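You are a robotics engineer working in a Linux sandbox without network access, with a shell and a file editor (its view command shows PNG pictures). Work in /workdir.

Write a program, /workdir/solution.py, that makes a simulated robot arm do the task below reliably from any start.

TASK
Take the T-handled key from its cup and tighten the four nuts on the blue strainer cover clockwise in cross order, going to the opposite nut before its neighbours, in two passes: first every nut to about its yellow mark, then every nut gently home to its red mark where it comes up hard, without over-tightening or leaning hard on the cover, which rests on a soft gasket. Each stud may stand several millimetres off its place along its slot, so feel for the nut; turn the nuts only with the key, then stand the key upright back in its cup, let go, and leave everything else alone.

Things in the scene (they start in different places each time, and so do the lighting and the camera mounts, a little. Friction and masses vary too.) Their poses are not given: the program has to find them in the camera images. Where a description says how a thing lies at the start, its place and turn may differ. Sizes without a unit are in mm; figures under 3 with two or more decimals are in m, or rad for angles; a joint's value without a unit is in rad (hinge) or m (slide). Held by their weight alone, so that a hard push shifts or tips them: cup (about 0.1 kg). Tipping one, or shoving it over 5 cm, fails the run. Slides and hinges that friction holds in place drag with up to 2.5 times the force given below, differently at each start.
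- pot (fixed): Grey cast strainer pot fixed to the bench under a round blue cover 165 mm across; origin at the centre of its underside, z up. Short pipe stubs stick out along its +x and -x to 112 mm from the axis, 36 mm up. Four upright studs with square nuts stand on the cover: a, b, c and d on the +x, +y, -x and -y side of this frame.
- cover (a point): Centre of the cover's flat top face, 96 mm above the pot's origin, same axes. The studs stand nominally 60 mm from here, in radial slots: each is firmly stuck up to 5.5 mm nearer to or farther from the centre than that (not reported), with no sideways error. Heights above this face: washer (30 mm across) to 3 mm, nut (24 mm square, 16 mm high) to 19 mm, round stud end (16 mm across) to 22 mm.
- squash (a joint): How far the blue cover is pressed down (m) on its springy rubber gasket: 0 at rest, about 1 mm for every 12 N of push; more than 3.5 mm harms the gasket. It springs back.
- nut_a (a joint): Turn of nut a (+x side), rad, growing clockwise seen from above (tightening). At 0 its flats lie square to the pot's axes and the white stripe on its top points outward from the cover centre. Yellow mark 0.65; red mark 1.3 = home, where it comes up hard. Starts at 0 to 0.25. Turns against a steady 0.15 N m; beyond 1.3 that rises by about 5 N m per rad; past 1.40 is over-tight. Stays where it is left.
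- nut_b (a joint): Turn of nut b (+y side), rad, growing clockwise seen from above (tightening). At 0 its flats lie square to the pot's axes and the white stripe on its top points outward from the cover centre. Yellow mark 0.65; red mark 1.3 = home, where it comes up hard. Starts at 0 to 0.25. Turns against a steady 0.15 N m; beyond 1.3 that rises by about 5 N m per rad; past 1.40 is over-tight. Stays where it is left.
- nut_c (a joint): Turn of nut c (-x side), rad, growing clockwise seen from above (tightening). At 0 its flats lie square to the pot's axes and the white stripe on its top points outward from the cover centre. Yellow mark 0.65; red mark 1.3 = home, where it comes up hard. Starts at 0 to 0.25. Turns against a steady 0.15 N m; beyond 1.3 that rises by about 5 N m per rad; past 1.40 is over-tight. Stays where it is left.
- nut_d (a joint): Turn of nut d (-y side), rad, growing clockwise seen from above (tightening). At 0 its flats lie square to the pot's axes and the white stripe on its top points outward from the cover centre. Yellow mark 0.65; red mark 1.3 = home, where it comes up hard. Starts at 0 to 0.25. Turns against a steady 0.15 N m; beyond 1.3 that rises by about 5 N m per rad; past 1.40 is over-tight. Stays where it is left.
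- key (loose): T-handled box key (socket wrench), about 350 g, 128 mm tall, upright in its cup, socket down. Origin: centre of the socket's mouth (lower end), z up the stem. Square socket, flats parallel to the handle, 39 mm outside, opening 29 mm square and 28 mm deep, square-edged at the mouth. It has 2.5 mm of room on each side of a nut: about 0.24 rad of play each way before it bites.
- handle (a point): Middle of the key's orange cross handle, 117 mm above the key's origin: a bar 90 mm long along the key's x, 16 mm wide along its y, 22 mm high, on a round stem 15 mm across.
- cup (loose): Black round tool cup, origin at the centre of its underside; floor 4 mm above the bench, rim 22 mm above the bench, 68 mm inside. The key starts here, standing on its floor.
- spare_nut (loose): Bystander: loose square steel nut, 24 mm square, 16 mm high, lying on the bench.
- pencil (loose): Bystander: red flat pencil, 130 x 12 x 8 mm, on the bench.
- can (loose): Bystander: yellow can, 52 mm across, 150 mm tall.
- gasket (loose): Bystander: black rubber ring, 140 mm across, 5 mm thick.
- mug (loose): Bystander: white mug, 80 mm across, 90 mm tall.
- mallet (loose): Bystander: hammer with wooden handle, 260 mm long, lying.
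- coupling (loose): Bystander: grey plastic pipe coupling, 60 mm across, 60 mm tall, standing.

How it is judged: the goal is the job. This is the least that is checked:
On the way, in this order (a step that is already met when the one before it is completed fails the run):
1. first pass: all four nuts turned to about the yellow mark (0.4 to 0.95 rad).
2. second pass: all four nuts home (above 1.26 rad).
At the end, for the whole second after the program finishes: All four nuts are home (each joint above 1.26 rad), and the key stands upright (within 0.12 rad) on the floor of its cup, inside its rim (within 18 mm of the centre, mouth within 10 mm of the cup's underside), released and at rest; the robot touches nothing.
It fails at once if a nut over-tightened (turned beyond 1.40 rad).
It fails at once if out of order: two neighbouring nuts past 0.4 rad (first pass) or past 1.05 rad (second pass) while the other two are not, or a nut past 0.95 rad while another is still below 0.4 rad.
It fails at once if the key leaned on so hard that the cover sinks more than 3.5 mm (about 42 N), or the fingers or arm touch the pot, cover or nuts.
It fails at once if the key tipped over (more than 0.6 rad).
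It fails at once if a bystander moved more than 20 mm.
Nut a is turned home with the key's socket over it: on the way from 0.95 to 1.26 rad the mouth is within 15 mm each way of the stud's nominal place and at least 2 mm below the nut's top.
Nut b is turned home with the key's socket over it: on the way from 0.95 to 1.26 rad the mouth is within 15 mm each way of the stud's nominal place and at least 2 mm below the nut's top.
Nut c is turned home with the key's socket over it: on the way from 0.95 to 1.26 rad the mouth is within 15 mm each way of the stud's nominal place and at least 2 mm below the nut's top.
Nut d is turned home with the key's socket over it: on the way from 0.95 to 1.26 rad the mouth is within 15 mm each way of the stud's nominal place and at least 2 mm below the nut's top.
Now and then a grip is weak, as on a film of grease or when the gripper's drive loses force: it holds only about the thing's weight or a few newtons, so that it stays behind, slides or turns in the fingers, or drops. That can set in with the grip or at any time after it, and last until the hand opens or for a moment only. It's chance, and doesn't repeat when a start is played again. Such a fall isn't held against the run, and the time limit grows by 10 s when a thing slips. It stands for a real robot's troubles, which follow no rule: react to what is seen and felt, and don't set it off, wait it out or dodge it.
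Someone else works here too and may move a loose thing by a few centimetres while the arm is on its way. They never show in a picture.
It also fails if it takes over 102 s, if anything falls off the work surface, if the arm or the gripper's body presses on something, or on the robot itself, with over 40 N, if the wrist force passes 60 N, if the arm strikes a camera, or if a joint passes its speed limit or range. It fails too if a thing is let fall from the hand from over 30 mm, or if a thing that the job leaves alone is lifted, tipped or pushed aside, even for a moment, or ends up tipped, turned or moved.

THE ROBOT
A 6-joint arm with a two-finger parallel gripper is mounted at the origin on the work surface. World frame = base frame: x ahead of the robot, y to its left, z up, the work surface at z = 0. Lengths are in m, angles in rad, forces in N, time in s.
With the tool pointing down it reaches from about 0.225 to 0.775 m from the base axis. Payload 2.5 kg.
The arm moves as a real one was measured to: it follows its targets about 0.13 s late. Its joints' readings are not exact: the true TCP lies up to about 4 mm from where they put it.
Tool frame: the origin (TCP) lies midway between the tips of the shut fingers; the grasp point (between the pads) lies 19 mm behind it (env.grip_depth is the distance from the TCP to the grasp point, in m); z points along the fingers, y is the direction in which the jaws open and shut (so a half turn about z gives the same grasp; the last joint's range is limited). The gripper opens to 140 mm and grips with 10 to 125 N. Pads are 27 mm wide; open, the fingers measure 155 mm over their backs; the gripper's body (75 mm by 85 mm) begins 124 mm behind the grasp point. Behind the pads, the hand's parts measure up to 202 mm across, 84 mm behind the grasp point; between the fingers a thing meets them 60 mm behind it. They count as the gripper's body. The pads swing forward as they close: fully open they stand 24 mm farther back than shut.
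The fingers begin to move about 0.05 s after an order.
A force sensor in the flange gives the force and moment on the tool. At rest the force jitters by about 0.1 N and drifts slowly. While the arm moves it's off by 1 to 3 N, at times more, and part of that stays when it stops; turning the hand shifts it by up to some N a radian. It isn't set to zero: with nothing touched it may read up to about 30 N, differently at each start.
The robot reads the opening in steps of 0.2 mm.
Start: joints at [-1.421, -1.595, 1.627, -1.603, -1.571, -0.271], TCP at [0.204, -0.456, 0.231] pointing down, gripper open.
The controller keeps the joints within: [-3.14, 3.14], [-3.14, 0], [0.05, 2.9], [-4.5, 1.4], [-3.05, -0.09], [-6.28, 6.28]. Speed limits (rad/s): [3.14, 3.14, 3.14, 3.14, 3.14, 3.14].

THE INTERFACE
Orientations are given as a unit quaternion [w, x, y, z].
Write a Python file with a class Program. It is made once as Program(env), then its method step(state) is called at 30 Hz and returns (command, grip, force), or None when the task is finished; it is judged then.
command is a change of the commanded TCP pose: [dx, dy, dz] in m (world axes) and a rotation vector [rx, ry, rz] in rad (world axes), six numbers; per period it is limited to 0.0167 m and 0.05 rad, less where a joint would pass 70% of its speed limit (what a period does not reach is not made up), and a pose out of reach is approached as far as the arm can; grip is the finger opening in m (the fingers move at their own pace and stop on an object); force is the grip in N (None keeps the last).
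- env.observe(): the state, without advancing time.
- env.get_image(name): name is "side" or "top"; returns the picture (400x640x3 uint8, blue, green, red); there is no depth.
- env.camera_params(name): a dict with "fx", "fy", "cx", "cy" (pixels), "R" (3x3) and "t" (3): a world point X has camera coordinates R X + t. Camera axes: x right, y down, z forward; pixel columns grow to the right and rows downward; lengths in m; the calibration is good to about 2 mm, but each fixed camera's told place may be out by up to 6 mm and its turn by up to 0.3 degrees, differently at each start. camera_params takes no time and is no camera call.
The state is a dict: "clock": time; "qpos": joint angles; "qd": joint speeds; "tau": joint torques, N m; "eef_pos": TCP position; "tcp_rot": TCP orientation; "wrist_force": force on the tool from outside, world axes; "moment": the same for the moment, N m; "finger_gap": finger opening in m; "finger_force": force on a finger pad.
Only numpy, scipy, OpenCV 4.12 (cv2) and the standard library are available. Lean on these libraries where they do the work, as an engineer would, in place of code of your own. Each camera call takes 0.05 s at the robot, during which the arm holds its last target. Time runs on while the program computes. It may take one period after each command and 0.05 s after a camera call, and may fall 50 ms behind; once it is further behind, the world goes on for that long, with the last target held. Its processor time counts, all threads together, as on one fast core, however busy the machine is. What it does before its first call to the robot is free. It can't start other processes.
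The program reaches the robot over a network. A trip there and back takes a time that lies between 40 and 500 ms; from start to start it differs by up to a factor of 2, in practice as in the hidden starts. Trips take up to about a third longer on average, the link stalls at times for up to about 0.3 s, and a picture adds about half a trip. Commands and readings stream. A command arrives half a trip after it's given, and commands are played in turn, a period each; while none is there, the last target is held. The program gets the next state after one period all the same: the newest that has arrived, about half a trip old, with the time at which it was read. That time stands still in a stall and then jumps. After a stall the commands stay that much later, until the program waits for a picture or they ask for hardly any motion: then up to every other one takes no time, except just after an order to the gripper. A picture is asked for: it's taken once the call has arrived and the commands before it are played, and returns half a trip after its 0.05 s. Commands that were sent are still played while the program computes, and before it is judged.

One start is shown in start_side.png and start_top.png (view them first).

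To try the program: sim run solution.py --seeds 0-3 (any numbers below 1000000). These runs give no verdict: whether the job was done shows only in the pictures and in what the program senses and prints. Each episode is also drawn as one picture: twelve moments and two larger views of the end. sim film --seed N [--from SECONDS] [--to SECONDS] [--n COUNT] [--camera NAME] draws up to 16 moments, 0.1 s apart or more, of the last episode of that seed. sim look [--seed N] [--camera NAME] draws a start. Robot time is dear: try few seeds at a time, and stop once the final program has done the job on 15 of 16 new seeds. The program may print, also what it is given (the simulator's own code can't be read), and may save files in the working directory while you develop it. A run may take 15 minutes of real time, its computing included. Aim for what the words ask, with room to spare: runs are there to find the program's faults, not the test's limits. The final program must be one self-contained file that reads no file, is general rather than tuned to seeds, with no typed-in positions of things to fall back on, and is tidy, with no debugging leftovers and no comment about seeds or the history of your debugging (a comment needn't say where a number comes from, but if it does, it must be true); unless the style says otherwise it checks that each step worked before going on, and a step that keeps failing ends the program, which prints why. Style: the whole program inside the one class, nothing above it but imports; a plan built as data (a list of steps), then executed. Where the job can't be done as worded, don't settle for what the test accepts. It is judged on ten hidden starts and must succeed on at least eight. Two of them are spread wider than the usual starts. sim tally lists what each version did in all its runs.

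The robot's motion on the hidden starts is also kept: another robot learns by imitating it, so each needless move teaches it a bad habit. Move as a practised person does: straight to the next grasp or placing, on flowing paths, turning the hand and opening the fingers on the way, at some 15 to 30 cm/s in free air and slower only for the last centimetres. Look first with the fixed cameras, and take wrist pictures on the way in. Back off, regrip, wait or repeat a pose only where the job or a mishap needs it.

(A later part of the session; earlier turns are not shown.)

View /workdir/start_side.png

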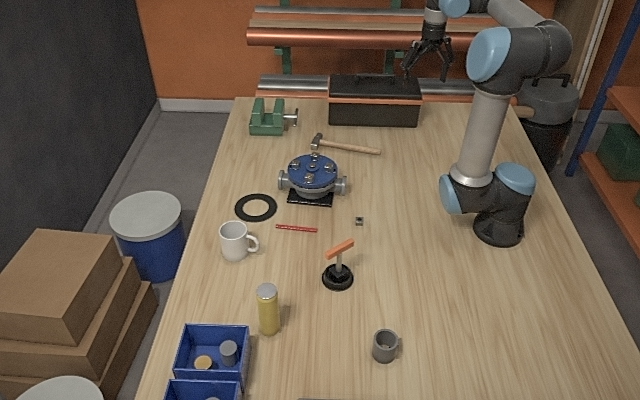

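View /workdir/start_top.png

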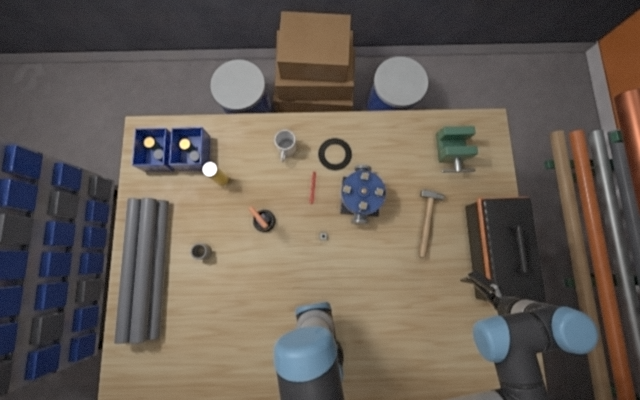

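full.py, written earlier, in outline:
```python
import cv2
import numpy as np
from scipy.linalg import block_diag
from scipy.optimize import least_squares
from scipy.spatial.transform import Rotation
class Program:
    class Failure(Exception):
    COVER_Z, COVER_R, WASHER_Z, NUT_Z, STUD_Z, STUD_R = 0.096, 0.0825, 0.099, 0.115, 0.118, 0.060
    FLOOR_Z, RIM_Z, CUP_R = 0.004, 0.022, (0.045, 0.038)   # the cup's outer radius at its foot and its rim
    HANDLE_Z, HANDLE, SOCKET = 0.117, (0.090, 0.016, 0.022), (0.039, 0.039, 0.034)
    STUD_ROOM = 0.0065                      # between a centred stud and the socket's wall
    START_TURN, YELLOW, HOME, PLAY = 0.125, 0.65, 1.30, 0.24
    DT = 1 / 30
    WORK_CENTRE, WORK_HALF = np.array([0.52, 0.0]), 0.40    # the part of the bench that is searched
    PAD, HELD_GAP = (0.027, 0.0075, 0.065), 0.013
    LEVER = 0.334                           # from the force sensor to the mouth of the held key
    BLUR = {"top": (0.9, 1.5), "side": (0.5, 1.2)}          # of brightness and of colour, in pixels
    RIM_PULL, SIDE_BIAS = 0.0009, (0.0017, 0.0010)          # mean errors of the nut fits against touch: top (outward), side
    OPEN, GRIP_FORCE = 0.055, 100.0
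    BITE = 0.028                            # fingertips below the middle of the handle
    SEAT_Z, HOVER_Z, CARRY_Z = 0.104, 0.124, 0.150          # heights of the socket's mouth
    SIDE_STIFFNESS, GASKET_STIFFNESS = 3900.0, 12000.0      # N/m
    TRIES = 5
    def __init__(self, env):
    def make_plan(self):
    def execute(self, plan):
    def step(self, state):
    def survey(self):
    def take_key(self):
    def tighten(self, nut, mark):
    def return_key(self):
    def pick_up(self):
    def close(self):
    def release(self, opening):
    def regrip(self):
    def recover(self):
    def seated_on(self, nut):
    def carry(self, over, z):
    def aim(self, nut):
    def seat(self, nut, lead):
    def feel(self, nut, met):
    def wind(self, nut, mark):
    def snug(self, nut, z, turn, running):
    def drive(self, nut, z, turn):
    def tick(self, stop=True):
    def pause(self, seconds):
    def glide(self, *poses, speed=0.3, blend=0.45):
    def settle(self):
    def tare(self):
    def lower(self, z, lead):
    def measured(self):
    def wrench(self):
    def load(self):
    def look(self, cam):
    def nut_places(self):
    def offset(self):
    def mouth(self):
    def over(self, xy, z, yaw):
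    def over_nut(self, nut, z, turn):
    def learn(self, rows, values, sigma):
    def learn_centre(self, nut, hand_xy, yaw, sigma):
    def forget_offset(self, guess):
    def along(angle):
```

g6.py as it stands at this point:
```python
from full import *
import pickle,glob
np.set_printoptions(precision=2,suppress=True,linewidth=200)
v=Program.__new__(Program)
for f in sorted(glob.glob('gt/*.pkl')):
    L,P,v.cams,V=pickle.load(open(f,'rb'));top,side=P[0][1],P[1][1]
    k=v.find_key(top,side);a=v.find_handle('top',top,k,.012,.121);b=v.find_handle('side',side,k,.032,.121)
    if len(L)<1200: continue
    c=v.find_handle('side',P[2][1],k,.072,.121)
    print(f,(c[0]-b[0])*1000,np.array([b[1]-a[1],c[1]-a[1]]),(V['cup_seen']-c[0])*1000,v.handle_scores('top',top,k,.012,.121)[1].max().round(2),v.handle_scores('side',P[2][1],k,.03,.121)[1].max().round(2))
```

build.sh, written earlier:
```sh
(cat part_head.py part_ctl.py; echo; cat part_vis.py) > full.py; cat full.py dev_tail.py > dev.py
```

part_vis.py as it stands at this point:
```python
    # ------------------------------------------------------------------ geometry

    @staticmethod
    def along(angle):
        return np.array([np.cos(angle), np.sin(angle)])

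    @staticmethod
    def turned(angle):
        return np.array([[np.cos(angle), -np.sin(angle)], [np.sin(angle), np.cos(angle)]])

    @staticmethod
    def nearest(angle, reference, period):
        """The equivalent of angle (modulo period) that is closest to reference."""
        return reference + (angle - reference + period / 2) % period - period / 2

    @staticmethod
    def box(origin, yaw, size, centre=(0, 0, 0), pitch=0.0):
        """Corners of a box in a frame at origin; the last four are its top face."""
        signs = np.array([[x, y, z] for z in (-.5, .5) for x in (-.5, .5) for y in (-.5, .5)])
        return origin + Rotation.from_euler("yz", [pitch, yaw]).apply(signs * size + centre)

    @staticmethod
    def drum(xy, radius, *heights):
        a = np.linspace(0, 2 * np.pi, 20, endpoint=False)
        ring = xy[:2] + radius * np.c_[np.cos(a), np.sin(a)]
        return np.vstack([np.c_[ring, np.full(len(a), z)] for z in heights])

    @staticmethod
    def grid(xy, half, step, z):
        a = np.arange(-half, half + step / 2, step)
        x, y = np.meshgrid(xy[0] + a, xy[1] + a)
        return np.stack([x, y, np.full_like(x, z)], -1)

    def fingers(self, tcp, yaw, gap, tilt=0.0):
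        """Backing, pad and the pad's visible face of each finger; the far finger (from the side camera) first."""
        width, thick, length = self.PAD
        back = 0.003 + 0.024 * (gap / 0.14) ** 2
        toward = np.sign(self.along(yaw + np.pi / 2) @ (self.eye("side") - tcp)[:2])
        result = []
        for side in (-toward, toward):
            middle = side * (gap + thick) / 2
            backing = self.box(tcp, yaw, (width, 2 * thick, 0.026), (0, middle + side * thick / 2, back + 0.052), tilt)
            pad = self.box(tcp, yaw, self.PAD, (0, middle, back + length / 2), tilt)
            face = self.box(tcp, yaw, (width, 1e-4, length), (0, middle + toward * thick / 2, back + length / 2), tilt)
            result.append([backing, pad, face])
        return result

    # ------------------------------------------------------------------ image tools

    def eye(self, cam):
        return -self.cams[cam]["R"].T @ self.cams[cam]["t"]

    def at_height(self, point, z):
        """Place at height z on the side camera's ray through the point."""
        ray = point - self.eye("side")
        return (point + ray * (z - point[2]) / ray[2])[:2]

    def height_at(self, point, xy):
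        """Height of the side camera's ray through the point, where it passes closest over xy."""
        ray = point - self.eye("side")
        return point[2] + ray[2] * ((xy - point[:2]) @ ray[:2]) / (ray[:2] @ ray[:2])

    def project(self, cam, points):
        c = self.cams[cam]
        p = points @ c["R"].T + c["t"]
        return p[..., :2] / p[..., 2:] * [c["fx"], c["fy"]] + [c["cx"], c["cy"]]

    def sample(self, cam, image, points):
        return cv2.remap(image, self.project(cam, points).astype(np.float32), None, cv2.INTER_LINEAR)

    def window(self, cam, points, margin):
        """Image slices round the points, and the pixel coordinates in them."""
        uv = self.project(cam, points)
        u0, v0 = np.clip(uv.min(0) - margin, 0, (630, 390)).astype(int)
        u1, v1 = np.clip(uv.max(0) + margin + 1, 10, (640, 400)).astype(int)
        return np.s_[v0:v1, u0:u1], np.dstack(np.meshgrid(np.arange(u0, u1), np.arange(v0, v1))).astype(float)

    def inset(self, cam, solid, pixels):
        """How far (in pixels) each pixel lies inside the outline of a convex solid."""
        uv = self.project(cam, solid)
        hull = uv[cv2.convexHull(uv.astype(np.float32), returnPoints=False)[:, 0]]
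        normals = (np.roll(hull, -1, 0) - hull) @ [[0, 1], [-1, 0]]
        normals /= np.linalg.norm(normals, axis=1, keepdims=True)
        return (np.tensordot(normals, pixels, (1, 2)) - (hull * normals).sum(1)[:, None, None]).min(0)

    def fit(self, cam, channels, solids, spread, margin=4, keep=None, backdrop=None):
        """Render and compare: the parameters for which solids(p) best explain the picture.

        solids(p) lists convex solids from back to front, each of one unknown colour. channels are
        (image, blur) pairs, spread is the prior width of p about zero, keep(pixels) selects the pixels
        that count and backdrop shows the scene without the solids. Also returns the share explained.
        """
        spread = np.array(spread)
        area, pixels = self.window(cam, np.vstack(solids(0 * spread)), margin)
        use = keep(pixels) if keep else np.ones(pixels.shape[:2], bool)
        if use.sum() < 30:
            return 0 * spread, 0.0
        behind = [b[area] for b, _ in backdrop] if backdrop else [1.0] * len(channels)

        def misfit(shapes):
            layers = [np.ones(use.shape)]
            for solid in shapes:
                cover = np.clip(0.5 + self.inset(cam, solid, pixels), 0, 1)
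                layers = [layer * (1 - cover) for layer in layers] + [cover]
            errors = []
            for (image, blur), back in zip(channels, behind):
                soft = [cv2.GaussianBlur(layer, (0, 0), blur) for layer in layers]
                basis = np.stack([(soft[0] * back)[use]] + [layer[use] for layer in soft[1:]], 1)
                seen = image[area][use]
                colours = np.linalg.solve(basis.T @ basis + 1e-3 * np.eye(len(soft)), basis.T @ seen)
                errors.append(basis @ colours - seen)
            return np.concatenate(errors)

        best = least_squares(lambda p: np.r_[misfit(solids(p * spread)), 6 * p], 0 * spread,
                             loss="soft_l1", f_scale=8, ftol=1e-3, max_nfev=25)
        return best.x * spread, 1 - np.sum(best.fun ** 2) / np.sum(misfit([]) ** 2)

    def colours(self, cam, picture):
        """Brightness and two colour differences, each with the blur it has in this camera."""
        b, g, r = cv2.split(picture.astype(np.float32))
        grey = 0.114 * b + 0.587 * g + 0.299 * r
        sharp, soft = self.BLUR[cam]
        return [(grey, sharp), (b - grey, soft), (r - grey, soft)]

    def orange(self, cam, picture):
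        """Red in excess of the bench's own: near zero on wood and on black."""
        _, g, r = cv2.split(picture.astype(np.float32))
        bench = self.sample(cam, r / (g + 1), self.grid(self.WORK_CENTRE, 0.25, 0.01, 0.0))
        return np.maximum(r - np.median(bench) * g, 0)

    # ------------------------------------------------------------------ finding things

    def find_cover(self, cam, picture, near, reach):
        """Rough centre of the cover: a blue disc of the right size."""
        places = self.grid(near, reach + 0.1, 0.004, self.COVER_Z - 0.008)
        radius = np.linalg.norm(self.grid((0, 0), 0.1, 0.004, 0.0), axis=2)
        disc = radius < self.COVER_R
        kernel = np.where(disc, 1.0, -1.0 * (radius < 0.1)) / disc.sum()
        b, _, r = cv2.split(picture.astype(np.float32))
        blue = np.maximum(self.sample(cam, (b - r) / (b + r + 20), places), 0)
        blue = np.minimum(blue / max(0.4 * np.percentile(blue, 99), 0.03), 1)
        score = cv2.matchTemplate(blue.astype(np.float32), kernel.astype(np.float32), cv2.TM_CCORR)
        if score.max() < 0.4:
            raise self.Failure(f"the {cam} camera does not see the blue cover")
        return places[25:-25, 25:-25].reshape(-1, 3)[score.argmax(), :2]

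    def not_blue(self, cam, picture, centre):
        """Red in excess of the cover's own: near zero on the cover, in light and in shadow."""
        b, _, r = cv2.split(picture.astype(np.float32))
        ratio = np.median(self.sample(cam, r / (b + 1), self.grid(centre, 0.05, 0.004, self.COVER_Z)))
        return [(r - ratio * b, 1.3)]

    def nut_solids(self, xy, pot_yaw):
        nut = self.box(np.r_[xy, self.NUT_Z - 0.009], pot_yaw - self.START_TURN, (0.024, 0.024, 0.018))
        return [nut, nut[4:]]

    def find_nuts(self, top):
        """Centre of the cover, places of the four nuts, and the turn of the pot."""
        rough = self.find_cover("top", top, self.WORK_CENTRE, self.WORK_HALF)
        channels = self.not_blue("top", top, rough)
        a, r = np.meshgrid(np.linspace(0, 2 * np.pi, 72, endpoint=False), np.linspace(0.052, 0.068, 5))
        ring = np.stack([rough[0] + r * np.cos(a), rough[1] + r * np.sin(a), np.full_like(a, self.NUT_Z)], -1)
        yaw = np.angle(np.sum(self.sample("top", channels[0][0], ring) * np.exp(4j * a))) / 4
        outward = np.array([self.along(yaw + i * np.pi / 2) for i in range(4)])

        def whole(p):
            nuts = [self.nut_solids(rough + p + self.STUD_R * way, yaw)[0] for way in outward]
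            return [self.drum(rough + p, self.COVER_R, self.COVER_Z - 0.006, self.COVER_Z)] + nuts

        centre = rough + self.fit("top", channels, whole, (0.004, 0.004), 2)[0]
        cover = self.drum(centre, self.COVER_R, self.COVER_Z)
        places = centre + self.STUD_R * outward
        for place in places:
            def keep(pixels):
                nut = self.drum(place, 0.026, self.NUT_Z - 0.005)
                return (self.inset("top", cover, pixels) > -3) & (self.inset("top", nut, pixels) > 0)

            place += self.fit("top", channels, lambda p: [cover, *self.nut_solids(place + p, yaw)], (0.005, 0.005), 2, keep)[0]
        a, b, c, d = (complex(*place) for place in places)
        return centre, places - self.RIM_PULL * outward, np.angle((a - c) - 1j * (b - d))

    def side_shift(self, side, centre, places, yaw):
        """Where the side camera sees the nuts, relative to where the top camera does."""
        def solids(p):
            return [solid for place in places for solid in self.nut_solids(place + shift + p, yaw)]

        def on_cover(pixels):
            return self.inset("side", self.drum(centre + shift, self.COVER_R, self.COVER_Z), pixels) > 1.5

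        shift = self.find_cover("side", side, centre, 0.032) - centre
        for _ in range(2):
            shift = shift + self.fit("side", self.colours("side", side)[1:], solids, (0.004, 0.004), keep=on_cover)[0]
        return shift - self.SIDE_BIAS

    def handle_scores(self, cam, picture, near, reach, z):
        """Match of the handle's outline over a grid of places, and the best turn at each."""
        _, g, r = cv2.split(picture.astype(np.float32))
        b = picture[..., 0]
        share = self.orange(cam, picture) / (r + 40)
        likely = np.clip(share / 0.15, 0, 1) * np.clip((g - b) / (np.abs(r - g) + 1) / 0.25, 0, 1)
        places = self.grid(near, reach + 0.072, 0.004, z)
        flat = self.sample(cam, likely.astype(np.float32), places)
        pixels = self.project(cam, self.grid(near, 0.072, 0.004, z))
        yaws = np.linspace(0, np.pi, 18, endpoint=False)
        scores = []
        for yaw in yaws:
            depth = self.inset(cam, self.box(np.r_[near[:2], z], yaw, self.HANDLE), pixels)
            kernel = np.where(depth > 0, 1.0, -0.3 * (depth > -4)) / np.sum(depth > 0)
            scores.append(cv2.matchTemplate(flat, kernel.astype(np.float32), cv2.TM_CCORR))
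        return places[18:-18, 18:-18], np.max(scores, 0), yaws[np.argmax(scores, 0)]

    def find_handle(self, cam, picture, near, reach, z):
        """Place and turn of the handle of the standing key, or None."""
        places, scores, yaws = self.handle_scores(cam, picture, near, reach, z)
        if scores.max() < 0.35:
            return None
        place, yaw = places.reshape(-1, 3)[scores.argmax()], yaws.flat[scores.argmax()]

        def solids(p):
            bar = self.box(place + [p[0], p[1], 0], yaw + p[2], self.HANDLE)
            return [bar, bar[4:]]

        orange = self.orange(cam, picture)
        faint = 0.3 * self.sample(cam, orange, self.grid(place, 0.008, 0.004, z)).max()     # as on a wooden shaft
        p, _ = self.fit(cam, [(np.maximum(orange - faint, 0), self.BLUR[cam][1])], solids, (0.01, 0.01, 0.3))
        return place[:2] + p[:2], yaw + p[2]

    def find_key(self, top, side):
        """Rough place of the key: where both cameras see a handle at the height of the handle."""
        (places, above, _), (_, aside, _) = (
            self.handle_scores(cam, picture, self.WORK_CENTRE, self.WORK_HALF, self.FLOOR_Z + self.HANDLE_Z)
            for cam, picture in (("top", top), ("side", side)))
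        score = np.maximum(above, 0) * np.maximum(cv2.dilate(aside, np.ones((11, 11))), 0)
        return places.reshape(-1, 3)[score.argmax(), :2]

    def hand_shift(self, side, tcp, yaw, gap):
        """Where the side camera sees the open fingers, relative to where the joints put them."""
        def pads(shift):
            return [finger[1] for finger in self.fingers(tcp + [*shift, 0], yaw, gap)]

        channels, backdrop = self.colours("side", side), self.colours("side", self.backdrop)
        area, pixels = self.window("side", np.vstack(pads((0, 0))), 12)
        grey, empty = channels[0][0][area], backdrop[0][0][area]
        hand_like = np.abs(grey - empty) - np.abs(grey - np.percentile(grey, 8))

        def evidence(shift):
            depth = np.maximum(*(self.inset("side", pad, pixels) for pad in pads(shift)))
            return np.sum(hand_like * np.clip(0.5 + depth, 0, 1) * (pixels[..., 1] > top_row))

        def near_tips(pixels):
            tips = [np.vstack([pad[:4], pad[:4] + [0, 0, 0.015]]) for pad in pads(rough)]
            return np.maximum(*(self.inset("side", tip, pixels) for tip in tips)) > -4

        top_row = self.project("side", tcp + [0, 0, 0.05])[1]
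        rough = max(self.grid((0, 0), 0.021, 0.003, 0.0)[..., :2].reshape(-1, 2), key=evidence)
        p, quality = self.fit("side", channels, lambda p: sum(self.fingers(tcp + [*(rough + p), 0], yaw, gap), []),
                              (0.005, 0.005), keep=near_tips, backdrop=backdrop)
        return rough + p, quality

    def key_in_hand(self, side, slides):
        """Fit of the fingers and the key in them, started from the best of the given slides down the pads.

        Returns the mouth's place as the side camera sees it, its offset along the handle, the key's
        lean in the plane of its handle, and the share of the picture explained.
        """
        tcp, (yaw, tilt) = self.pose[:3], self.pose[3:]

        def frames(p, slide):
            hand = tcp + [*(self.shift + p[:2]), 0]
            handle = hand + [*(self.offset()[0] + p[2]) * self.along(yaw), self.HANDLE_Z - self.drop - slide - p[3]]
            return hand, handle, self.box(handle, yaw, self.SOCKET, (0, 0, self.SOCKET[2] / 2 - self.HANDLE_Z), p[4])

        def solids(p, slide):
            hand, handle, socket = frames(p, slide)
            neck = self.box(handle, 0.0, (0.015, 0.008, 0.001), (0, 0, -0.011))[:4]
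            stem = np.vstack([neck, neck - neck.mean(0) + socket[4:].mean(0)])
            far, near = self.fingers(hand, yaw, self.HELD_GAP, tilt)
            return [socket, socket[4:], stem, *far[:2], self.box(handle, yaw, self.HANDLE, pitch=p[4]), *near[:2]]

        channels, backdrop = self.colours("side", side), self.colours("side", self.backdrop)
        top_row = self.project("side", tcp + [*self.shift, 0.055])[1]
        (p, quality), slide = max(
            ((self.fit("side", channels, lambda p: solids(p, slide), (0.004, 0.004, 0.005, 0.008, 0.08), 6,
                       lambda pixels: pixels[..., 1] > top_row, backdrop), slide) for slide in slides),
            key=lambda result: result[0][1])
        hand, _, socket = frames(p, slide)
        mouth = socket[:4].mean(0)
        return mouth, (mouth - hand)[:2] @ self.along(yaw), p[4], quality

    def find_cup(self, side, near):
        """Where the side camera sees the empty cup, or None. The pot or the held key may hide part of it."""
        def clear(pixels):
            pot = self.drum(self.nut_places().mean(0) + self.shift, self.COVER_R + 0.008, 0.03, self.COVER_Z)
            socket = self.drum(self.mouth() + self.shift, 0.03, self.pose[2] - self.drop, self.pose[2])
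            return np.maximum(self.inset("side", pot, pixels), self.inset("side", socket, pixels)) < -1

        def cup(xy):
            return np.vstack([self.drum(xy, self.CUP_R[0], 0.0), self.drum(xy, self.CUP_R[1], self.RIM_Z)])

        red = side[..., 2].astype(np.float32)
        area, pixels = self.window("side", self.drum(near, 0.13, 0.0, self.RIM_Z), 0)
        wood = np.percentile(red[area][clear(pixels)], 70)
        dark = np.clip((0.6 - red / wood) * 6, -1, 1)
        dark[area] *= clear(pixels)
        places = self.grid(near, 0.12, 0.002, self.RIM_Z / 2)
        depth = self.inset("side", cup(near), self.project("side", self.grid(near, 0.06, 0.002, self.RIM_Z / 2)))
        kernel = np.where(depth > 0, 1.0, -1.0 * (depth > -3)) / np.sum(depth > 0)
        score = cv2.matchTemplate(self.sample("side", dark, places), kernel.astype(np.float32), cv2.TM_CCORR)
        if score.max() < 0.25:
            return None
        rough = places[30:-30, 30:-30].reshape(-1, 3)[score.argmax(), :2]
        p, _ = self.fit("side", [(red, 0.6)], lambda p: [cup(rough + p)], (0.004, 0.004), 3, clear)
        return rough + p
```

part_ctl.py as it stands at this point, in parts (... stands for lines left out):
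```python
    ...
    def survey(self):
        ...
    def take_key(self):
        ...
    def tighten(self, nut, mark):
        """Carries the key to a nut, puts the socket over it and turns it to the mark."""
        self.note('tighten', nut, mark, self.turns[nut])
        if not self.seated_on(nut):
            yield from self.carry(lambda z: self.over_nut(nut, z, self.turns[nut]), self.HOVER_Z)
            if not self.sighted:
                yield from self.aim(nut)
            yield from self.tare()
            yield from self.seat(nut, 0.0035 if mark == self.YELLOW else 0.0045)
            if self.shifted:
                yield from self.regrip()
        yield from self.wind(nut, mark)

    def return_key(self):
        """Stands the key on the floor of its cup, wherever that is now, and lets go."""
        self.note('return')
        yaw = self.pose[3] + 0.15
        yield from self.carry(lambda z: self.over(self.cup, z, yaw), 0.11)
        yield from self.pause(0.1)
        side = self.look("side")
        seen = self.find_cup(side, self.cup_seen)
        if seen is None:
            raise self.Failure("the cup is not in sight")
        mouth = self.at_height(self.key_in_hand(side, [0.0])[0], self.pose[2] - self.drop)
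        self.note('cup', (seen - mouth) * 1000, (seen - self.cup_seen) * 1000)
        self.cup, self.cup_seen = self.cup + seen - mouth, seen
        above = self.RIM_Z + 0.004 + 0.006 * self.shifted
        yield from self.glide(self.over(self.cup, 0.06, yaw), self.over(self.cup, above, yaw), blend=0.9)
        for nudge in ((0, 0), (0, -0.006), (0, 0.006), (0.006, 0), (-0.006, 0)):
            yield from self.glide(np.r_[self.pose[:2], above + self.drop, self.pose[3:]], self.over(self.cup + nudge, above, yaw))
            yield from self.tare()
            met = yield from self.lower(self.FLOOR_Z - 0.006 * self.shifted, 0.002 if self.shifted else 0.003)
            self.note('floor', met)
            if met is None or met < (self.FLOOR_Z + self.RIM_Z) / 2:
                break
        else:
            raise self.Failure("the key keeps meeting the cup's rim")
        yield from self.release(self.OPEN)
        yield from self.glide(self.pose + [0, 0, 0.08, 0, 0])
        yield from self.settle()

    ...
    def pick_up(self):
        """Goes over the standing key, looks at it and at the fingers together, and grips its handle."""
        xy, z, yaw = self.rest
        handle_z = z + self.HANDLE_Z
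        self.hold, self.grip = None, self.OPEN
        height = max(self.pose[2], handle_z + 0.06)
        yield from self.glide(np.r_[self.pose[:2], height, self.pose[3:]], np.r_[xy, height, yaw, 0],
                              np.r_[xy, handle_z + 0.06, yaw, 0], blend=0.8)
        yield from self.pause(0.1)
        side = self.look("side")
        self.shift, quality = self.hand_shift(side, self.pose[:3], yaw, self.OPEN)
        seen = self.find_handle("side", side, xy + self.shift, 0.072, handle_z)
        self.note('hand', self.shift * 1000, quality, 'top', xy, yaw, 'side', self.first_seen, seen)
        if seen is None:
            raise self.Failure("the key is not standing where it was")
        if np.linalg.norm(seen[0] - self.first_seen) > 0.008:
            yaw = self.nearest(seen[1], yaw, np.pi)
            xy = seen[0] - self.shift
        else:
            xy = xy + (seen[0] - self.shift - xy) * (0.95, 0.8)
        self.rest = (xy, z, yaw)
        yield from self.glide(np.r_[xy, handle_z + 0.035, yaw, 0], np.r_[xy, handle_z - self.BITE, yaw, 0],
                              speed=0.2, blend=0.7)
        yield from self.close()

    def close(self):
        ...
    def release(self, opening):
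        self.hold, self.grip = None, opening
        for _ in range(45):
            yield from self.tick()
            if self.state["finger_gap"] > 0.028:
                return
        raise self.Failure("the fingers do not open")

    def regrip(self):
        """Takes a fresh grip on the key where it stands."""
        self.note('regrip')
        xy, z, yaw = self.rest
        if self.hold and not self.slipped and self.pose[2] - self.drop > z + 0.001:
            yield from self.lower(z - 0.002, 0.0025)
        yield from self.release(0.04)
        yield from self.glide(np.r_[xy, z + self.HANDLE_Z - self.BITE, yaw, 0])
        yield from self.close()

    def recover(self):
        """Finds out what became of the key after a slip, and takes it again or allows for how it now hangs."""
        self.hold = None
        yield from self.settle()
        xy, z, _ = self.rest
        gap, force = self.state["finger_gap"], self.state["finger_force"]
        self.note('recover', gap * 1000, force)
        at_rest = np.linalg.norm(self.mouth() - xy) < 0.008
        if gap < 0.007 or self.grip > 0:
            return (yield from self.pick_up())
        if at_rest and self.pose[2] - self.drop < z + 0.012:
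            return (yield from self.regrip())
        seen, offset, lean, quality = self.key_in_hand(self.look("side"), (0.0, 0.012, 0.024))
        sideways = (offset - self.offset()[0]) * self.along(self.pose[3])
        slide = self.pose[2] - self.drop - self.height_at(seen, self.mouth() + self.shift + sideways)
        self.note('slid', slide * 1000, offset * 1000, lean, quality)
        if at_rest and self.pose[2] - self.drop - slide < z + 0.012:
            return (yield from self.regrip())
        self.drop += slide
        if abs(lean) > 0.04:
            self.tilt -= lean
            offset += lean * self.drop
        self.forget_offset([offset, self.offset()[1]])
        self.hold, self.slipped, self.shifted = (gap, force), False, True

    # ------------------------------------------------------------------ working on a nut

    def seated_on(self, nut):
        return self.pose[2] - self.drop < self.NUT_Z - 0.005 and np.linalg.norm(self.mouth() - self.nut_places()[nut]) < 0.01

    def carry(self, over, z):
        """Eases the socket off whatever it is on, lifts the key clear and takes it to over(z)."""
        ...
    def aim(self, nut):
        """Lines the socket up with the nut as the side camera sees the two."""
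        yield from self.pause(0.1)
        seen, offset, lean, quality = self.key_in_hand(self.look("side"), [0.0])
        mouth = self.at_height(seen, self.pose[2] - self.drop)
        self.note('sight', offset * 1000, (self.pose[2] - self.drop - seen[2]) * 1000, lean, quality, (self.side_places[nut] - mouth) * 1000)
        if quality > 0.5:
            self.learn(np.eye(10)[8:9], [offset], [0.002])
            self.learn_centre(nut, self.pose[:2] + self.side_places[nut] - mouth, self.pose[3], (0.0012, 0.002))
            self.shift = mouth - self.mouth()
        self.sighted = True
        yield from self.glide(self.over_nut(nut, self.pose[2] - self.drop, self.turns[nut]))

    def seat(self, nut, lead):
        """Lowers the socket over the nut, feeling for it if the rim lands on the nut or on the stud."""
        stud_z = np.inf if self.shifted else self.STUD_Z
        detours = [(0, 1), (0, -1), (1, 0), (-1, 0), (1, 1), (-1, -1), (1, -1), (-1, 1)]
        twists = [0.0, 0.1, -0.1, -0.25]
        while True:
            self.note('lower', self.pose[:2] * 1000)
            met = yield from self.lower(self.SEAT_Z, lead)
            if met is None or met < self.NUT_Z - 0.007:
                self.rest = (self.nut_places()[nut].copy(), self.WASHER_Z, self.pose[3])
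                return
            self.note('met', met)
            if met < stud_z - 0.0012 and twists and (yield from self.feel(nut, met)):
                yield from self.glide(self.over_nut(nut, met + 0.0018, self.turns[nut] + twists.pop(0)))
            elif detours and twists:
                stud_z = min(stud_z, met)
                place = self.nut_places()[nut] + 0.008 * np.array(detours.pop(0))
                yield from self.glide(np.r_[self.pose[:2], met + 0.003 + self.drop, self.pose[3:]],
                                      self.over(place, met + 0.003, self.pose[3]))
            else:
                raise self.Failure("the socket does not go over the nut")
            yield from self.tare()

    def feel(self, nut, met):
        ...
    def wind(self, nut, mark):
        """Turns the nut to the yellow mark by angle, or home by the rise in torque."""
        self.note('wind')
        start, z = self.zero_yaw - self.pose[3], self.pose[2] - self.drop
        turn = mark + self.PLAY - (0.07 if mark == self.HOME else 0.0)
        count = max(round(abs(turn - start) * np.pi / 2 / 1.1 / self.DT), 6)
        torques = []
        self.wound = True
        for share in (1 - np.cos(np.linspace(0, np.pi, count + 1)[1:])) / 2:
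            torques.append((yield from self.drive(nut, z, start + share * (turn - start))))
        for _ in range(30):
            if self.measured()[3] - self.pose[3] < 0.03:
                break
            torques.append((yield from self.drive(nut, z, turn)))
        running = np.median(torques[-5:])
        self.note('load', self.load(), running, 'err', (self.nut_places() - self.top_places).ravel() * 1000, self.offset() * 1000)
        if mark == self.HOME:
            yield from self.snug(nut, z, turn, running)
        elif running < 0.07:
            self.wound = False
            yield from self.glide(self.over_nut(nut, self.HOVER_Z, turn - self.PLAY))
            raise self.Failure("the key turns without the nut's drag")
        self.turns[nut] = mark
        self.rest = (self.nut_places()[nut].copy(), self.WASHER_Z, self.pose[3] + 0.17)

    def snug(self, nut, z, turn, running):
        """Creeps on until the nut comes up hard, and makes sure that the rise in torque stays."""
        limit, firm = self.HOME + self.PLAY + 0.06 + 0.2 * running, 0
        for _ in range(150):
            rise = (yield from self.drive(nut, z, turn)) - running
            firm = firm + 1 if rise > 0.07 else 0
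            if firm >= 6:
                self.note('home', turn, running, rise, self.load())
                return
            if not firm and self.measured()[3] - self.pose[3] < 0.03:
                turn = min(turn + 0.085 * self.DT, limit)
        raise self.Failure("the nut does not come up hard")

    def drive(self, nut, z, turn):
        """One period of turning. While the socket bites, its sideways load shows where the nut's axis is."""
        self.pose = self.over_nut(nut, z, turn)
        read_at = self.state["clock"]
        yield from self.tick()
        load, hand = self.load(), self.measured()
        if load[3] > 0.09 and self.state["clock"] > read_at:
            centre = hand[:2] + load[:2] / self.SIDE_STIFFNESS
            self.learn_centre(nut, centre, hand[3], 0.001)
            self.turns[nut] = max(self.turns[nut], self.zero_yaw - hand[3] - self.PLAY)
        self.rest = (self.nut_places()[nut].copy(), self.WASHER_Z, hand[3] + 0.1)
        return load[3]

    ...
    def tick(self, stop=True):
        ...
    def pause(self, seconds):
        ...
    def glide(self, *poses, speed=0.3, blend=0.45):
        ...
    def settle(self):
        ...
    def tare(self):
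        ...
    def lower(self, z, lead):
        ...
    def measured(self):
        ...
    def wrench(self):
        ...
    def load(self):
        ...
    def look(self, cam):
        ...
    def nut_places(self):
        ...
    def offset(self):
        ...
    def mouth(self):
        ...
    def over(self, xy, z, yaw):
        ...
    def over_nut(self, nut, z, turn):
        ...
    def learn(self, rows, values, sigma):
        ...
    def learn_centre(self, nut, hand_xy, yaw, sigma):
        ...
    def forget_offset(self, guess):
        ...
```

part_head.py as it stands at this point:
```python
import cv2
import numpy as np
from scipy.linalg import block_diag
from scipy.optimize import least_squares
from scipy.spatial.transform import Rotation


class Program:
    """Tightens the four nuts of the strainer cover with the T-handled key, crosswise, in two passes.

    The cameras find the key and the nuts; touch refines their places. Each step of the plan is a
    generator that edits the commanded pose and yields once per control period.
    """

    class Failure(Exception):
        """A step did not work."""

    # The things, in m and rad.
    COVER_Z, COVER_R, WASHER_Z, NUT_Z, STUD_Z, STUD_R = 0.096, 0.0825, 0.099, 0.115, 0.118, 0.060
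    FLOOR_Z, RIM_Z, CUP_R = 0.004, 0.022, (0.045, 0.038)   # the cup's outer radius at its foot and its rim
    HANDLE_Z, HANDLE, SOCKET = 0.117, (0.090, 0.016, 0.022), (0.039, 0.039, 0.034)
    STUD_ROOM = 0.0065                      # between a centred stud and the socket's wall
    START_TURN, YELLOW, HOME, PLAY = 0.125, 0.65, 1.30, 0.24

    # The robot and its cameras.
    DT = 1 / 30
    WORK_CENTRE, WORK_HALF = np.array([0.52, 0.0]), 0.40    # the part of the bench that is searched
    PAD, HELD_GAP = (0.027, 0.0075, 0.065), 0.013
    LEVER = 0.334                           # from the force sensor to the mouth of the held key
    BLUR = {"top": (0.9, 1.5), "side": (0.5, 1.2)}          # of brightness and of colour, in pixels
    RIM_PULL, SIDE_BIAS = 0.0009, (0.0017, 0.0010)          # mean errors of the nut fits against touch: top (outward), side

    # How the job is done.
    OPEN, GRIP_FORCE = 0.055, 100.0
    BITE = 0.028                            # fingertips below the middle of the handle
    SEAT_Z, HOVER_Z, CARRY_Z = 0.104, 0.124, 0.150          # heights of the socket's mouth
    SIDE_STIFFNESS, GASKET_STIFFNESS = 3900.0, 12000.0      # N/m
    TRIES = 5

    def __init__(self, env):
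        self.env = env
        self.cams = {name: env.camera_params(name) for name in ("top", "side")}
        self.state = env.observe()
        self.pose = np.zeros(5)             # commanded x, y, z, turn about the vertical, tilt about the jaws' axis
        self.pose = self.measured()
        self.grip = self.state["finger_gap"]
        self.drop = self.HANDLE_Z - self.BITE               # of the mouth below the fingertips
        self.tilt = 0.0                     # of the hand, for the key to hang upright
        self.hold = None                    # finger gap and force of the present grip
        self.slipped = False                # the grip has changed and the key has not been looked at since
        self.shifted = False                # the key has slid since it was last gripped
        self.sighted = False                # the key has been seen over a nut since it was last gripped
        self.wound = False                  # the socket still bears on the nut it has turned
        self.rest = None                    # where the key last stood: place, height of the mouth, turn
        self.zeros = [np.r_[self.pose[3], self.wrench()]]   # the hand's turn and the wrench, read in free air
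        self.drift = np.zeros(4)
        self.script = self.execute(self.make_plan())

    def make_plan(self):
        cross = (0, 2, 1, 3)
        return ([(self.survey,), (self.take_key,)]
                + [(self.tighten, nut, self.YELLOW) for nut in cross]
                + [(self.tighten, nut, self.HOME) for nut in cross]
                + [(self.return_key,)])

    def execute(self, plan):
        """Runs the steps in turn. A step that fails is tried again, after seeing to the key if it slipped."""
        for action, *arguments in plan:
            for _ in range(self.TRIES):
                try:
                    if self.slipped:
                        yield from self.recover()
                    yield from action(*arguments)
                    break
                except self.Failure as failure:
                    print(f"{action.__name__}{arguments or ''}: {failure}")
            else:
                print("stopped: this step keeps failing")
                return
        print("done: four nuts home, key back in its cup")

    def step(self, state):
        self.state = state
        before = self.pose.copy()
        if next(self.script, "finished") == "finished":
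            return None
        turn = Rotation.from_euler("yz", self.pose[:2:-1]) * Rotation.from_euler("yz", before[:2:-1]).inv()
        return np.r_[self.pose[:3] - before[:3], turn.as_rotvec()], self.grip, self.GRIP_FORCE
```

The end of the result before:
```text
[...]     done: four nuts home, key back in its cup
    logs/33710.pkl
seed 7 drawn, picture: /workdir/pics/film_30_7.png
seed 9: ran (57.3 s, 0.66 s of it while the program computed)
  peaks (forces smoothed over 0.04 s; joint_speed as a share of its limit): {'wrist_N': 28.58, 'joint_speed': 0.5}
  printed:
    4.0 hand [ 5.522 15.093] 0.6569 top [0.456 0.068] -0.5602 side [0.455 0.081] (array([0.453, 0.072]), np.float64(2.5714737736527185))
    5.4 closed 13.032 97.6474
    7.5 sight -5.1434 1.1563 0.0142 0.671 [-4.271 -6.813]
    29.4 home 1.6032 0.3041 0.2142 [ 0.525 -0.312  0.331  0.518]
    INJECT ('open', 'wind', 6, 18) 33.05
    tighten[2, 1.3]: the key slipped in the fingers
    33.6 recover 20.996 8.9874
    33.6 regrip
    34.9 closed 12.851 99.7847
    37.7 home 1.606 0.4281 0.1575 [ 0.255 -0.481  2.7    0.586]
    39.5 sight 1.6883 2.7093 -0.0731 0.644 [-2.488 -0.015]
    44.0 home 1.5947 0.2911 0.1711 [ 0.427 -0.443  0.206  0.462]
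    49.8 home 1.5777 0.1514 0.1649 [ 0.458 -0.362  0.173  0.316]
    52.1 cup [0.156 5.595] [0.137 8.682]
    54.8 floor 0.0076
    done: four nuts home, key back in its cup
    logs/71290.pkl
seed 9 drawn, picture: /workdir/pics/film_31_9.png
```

```bash
cd /workdir; cat > g6.py <<'E'
from full import *
import pickle,glob
np.set_printoptions(precision=1,suppress=True,linewidth=220)
v=Program.__new__(Program);R={}
for f in sorted(glob.glob('gt/*.pkl')):
    L,P,v.cams,V=pickle.load(open(f,'rb'));top,side=P[0][1],P[1][1]
    if len(L)<1200: continue
    k=v.find_key(top,side);ty=v.find_handle('top',top,k,.012,.121)[1]
    v.pose=P[-1][3];v.belief=V['belief'];v.shift=V['shift'];v.drop=.089;cup=v.find_cup(P[-1][1],V['cup_seen'])
    for im in(side,P[2][1]):
        pl,sc,ya=v.handle_scores('side',im,k,.032,.121);place,yaw=pl.reshape(-1,3)[sc.argmax()],ya.flat[sc.argmax()]
        R.setdefault('rough',[]).append(np.r_[(place[:2]-cup)*1000,(v.nearest(yaw,ty,np.pi)-ty)*100])
        o=v.orange('side',im);pk=v.sample('side',o,v.grid(place,.008,.004,.121)).max();r=im[...,2]+40.
        for name,ch in(('lin',o),('thr',np.maximum(o-.3*pk,0)),('clip',np.clip(o,.3*pk,.7*pk)*2),('norm',np.clip(o/r,.25*(o/r)[tuple(v.project('side',place).astype(int)[::-1])],.8*(o/r)[tuple(v.project('side',place).astype(int)[::-1])])*400)):
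          for lay in(1,2):
            def S(p):
                bar=v.box(place+[p[0],p[1],0],yaw+p[2],v.HANDLE);return [bar,bar[4:]][:lay]
            p,q=v.fit('side',[(ch,1.2 if name in('lin','thr') else .8)],S,(.01,.01,.3))
            R.setdefault((name,lay),[]).append(np.r_[(place[:2]+p[:2]-cup)*1000,(v.nearest(yaw+p[2],ty,np.pi)-ty)*100])
for k,r in R.items(): r=np.array(r);print(k,r.mean(0),r.std(0),'rep',(r[::2]-r[1::2]).std(0),r[1::2,1])
E
python3 g6.py
```

```text
rough [ 0.2 -1.3  3.7] [2.6 3.  6.1] rep [1.2 2.2 5.2] [ 1.6 -1.3 -4.9 -0.2 -1.4  2.4 -4.  -0.2  2.1 -5. ]
('lin', 1) [-0.8 -2.9  0.4] [1.8 3.5 3.6] rep [0.4 0.8 0.9] [  0.4  -0.3  -5.5  -2.8  -2.9   1.3  -6.6  -0.5  -0.3 -10.9]
('lin', 2) [-0.8 -2.2  0.3] [1.9 4.  3.8] rep [0.4 2.3 0.7] [ 4.7 -2.  -6.7  1.2 -2.1  1.7 -6.7 -1.1 -0.6 -9. ]
('thr', 1) [-0.8 -2.8  1. ] [1.9 3.2 4.7] rep [0.4 0.5 0.7] [ -0.6  -0.2  -5.3  -2.9  -2.6   1.1  -5.9  -1.1  -0.  -10.1]
('thr', 2) [-0.6 -0.1  0.6] [2.1 7.  4.4] rep [0.5 7.  1.2] [ 10.2  -3.9 -13.2   7.    3.5   9.4  -6.9   0.5  -7.9  -1.9]
('clip', 1) [-0.8 -2.5  0.9] [1.9 3.1 3.7] rep [0.4 0.8 0.8] [-0.4 -0.1 -5.1 -1.7 -2.4  1.4 -5.  -0.8  0.1 -9.4]
('clip', 2) [-0.8 -1.2  0.7] [2.  4.4 3.9] rep [0.4 1.  1. ] [ 7.7  0.5 -4.9 -0.3 -2.2  1.9 -4.7  0.3  0.7 -8.8]
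('norm', 1) [-0.6 -1.6  0.8] [1.9 3.5 4. ] rep [0.4 0.4 1.7] [ 2.9  0.4 -3.3 -0.8 -2.1  2.  -5.3 -0.5  0.6 -9.1]
('norm', 2) [-0.6 -1.7  0.7] [2.  4.2 4. ] rep [0.4 2.1 1.8] [ 5.2  0.6 -4.2  0.1 -2.1  2.3 -4.8 -4.6  1.  -8.5]
```

```bash
cd /workdir; python3 - <<'E'
s=open('part_vis.py').read()
a=s.index("\n        def solids(p):\n            bar =");b=s.index("        return place[:2] + p[:2], yaw + p[2]")
s=s[:a]+'''        orange = self.orange(cam, picture)
        peak = self.sample(cam, orange, self.grid(place, 0.008, 0.004, z)).max()
        outline = 2 * np.clip(orange, 0.3 * peak, 0.7 * peak)       # drops the shading, and wooden shafts behind it
        p, _ = self.fit(cam, [(outline, self.BLUR[cam][0] + 0.3)],
                        lambda p: [self.box(place + [p[0], p[1], 0], yaw + p[2], self.HANDLE)], (0.01, 0.01, 0.3))
'''+s[b:]
open('part_vis.py','w').write(s)

s=open('part_ctl.py').read()
def rep(a,b):
    global s
    assert s.count(a)==1,(s.count(a),a); s=s.replace(a,b)
rep('''            if self.shifted:
                yield from self.regrip()
''','''        self.stands_on(nut, self.pose[3])
        if self.shifted:
            yield from self.secure()
''')
rep('''        if np.linalg.norm(seen[0] - self.first_seen) > 0.008:
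            yaw = self.nearest(seen[1], yaw, np.pi)
            xy = seen[0] - self.shift
        else:
''','''        if z > self.RIM_Z:                  # on a nut, whose place is known by touch
            yaw = self.nearest(seen[1], yaw, np.pi)
        elif np.linalg.norm(seen[0] - self.first_seen) > 0.008:     # moved since the survey
            xy, yaw = seen[0] - self.shift, self.nearest(seen[1], yaw, np.pi)
        else:
''')
a=s.index("    def regrip");b=s.index("    def recover")
s=s[:a]+'''    def secure(self):
        """After a slip, with the socket on a nut: finds the key's height on the washer, and regrips if need be."""
        self.zeros[-1][3] = self.wrench()[2] - 2.0 * (self.pose[2] - self.drop < self.WASHER_Z + 0.001)
        met = yield from self.lower(self.WASHER_Z - 0.008, 0.003)
        self.note('secure', met)
        if met is not None:
            self.drop, self.shifted = self.drop + met - self.WASHER_Z, False
        if met is None or self.drop > self.HANDLE_Z - self.BITE / 2 or self.hold[1] < 0.7 * self.GRIP_FORCE:
            yield from self.regrip()

    def regrip(self):
        """Takes a fresh grip on the key where it stands."""
        self.note('regrip')
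        xy, z, yaw = self.rest
        yield from self.release(0.04)
        yield from self.glide(np.r_[xy, z + self.HANDLE_Z - self.BITE, yaw, 0])
        yield from self.close()

'''+s[b:]
rep('''        self.zeros[-1][3] = self.wrench()[2] - 2.0 * (self.pose[2] - self.drop < self.WASHER_Z + 0.001)
''','')
rep('''        if abs(lean) > 0.04:
            self.tilt -= lean
            offset += lean * self.drop
        self.forget_offset([offset, self.offset()[1]])
        self.hold, self.slipped, self.shifted = (gap, force), False, True
''','''        self.forget_offset([offset, self.offset()[1]])
        self.straighten(lean)
        self.hold, self.slipped, self.shifted = (self.state["finger_gap"], self.state["finger_force"]), False, True

    def straighten(self, lean):
        """Tilts the hand from now on to make up for a key that leans between the pads."""
        if abs(lean) > 0.045:
            self.tilt -= lean
            self.belief[8] += lean * self.drop
''')
rep('''        self.note('slid', slide * 1000, offset * 1000, lean, quality)
''','''        self.note('slid', slide * 1000, offset * 1000, lean, quality)
        if self.state["finger_gap"] < 0.007:
            return (yield from self.pick_up())
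''')
rep("            self.shift = mouth - self.mouth()\n","            self.shift = mouth - self.mouth()\n            self.straighten(lean)\n")
rep("        return self.pose[2] - self.drop < self.NUT_Z - 0.005 and np.linalg.norm(self.mouth() - self.nut_places()[nut]) < 0.01\n",
'''        aside = np.linalg.norm(self.mouth() - self.nut_places()[nut])
        return self.pose[2] - self.drop < self.SEATED_Z and aside < 0.01

    def stands_on(self, nut, yaw):
        """Notes where the key would be left if it slipped. Let go, it tips a little off the washer."""
        self.rest = (self.nut_places()[nut].copy(), self.WASHER_Z - 0.0015, yaw)
''')
rep('''met < self.NUT_Z - 0.007:
                self.rest = (self.nut_places()[nut].copy(), self.WASHER_Z, self.pose[3])
''','''met < self.SEATED_Z:
''')
rep("met = yield from self.lower(self.SEAT_Z, lead)","met = yield from self.lower(self.SEAT_Z - 0.004 * self.shifted, lead)")
rep("self.rest = (self.nut_places()[nut].copy(), self.WASHER_Z, self.pose[3] + 0.17)","self.stands_on(nut, self.pose[3] + 0.17)")
rep("self.rest = (self.nut_places()[nut].copy(), self.WASHER_Z, hand[3] + 0.1)","self.stands_on(nut, hand[3] + 0.1)")
rep("start, z = self.zero_yaw - self.pose[3], self.pose[2] - self.drop","start = self.zero_yaw - self.pose[3]")
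s=s.replace("drive(nut, z, ","drive(nut, ").replace("snug(nut, z, ","snug(nut, ").replace("self, nut, z, turn, running","self, nut, turn, running").replace("def drive(self, nut, z, turn)","def drive(self, nut, turn)")
rep('''        self.pose = self.over_nut(nut, z, turn)
''','''        self.pose = self.over_nut(nut, self.SEAT_Z, turn)
''')
rep('''            yield from self.tare()
            met = yield from self.lower(self.FLOOR_Z''','''            yield from self.tare()
            self.rest = (self.cup + nudge, self.FLOOR_Z, yaw)
            met = yield from self.lower(self.FLOOR_Z''')
rep("self.FLOOR_Z - 0.006 * self.shifted, 0.002 if self.shifted else 0.003","self.FLOOR_Z - 0.008 * self.shifted, 0.002 if self.shifted else 0.003")
rep("        yaw = self.pose[3] + 0.15\n","        yaw = self.rest[2]\n")
open('part_ctl.py','w').write(s)
s=open('part_head.py').read()
rep("    SIDE_STIFFNESS,","    SEATED_Z = (WASHER_Z + NUT_Z) / 2       # with the mouth below this, the socket is on the nut\n    SIDE_STIFFNESS,")
rep("has slid since it was last gripped","has slid, so its height is only roughly known")
open('part_head.py','w').write(s)
E
sh build.sh
cat > mk.sh <<'E'
(cat dev.py; echo "FAULT=$2"; cat fault_tail.py) > f_$1.py; sim run f_$1.py --seeds $3 | grep -vE " (load|wall|hand) |^1 run"
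E
sh mk.sh a "('stay','tighten',6,0)" 12; sh mk.sh b "('blip','tighten',1,40,2)" 13; sh mk.sh c "('blip','lower',7,15,3)" 14;  sh mk.sh d "('stay','return',1,0)" 15; sh mk.sh e "('weak','tighten',3,15)" 16; sh mk.sh f "('blip','return',1,35,2)" 17
```

```text
seed 12: ran (72.29 s, 0.62 s of it while the program computed)
  peaks (forces smoothed over 0.04 s; joint_speed as a share of its limit): {'wrist_N': 8.89, 'joint_speed': 0.52}
  printed:
    6.9 closed 13.032 97.8492
    10.6 sight 4.8209 2.204 0.0096 0.7368 [-2.726 -6.351]
    12.1 met 0.1151
    38.3 home 1.606 0.1391 0.157 [ 0.208 -0.569  0.098  0.296]
    INJECT ('stay', 'tighten', 6, 0) 38.3417
    tighten[2, 1.3]: the key slipped in the fingers
    40.1 recover 0.0 0.0
    42.7 closed 13.032 98.9462
    44.5 sight -1.9429 1.8251 0.0082 0.7598 [ 0.329 -1.74 ]
    49.8 home 1.6202 0.2707 0.2265 [ 0.635 -0.618  0.157  0.497]
    56.0 home 1.6032 0.1505 0.1893 [ 0.576 -0.558  0.511  0.34 ]
    62.5 home 1.6117 0.2212 0.2019 [ 0.213 -0.564 -0.072  0.423]
    66.4 cup [2.565 5.937] [3.528 5.253]
    69.5 floor None
    done: four nuts home, key back in its cup
    logs/18267.pkl
seed 12 drawn, picture: /workdir/pics/film_32_12.png
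seed 13: ran (46.11 s, 0.77 s of it while the program computed)
  peaks (forces smoothed over 0.04 s; joint_speed as a share of its limit): {'wrist_N': 10.14, 'joint_speed': 0.42}
  printed:
    5.8 closed 13.032 98.096
    tighten[0, 0.65]: the key slipped in the fingers
    6.9 recover 12.489 102.9849
    7.2 slid 6.5731 10.9827 -0.0174 0.8289
    INJECT ('blip', 'tighten', 1, 40, 2) 7.7083
    tighten[0, 0.65]: the key slipped in the fingers
    9.3 recover 11.584 99.4772
    9.6 slid 7.8504 9.9235 -0.0103 0.8426
    10.3 sight 9.8934 0.1836 -0.0121 0.8521 [-7.176 -0.601]
    12.9 met 0.1131
    18.9 secure 0.0969
    tighten[1, 0.65]: the key turns without the nut's drag
    tighten[1, 0.65]: the key turns without the nut's drag
    tighten[1, 0.65]: the key turns without the nut's drag
    tighten[1, 0.65]: the key turns without the nut's drag
    tighten[1, 0.65]: the key turns without the nut's drag
    stopped: this step keeps failing
    logs/25776.pkl
seed 13 drawn, picture: /workdir/pics/film_33_13.png
seed 14: ran (59.63 s, 0.65 s of it while the program computed)
  peaks (forces smoothed over 0.04 s; joint_speed as a share of its limit): {'wrist_N': 19.37, 'joint_speed': 0.58}
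  printed:
    5.9 closed 13.032 98.6258
    8.2 sight 1.1116 1.719 0.0152 0.8197 [-2.191 -7.406]
    30.9 home 1.5918 0.1986 0.1927 [ 0.633 -0.638  0.175  0.391]
    37.1 home 1.6032 0.2414 0.2002 [ 0.604 -0.744 -0.415  0.442]
    INJECT ('blip', 'lower', 7, 15, 3) 39.525
    tighten[1, 1.3]: the key slipped in the fingers
    40.1 recover 14.661 30.3216
    40.3 slid 13.0014 2.0433 -0.0019 0.7877
    40.3 secure 0.0983
    40.3 regrip
    41.6 closed 13.032 98.8827
    44.6 home 1.5975 0.2984 0.1843 [ 0.479 -0.555  0.818  0.483]
    46.5 sight 0.971 1.5167 -0.1046 0.7398 [-3.037  6.486]
    51.5 home 1.5975 0.2189 0.1767 [ 0.07  -0.786 -0.775  0.396]
    54.2 cup [ 1.054 -0.684] [1.186 1.08 ]
    57.1 floor None
    done: four nuts home, key back in its cup
    logs/54369.pkl
seed 14 drawn, picture: /workdir/pics/film_34_14.png
seed 15: ran (64.53 s, 0.68 s of it while the program computed)
  peaks (forces smoothed over 0.04 s; joint_speed as a share of its limit): {'wrist_N': 7.1, 'joint_speed': 0.53}
  printed:
    5.2 closed 13.032 98.5724
    8.2 sight 3.7163 0.9754 -0.0043 0.7782 [-6.014 -5.608]
    9.9 met 0.1151
    33.5 home 1.589 0.2312 0.1959 [ 0.643 -0.02   0.127  0.427]
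    39.8 home 1.5947 0.2629 0.195 [ 0.652 -0.075  0.517  0.458]
    45.7 home 1.606 0.3678 0.174 [ 0.695 -0.035 -0.759  0.542]
    51.7 home 1.6003 0.335 0.1972 [ 0.536 -0.016 -0.18   0.532]
    INJECT ('stay', 'return', 1, 0) 51.6917
    return_key: the key slipped in the fingers
    53.9 recover 0.0 0.0
    57.2 closed 13.032 98.7873
    59.5 cup [-3.168  6.573] [-3.869  5.711]
    62.1 floor None
    done: four nuts home, key back in its cup
    logs/18355.pkl
seed 15 drawn, picture: /workdir/pics/film_35_15.png
seed 16: ran (78.57 s, 0.93 s of it while the program computed)
  peaks (forces smoothed over 0.04 s; joint_speed as a share of its limit): {'wrist_N': 24.82, 'joint_speed': 0.53}
  printed:
    5.9 closed 13.032 97.4975
    9.6 sight -1.7055 0.0579 -0.0069 0.6957 [1.402 6.171]
    INJECT ('weak', 'tighten', 3, 15) 17.425
    tighten[1, 0.65]: the key slipped in the fingers
    18.2 recover 13.937 67.0628
    18.4 slid 3.9243 -0.6769 -0.0111 0.6837
    21.0 met 0.1112
    23.6 met 0.1141
    24.7 met 0.114
    25.6 met 0.1142
    26.6 met 0.1148
    27.6 met 0.115
    28.6 met 0.1165
    29.6 met 0.1167
    30.6 met 0.1188
    tighten[1, 0.65]: the socket does not go over the nut
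    32.7 met 0.1183
    36.7 secure 0.1027
    36.7 regrip
    37.6 closed 13.032 98.8267
    tighten[1, 0.65]: the key slipped in the fingers
    39.0 recover 14.118 63.5156
    39.0 regrip
    40.2 closed 12.851 99.1615
    tighten[1, 0.65]: the key slipped in the fingers
    40.6 recover 15.023 25.7611
    40.6 regrip
    41.7 closed 12.851 98.8629
    44.1 sight 3.8213 1.7555 -0.0325 0.7173 [-4.376 -2.536]
    52.8 home 1.5918 0.4136 0.2058 [ 0.422 -0.707 -0.18   0.619]
    58.3 home 1.5692 0.2292 0.1958 [ 0.532 -0.943 -0.291  0.425]
    64.1 home 1.589 0.4365 0.2147 [ 0.574 -1.058  0.244  0.651]
    69.7 home 1.5692 0.2734 0.2051 [ 0.352 -0.946  0.824  0.478]
    73.5 cup [ 1.719 -2.517] [1.393 2.445]
    76.1 floor 0.0074
    done: four nuts home, key back in its cup
    logs/41694.pkl
seed 16 drawn, picture: /workdir/pics/film_36_16.png
seed 17: ran (60.02 s, 0.65 s of it while the program computed)
  peaks (forces smoothed over 0.04 s; joint_speed as a share of its limit): {'wrist_N': 15.05, 'joint_speed': 0.55}
  printed:
    4.0 closed 13.032 98.5631
    6.7 sight 5.0938 4.0606 0.0171 0.8566 [ 7.405 -3.918]
    8.0 met 0.1155
    31.9 home 1.5918 0.4351 0.2137 [ 0.66  -0.033 -0.115  0.649]
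    37.8 home 1.5975 0.4953 0.1996 [ 0.64   0.081 -0.025  0.695]
    43.8 home 1.5862 0.3817 0.1996 [ 0.637  0.055 -0.343  0.581]
    49.9 home 1.5947 0.481 0.2144 [ 0.638 -0.111  0.138  0.695]
    INJECT ('blip', 'return', 1, 35, 2) 51.1417
    return_key: the key slipped in the fingers
    52.3 recover 11.946 99.9336
    52.5 slid 7.1557 4.6441 0.0017 0.8641
    53.3 cup [ 0.026 -0.846] [1.046 2.54 ]
    57.5 floor 0.0062
    done: four nuts home, key back in its cup
    logs/37903.pkl
seed 17 drawn, picture: /workdir/pics/film_37_17.png
```

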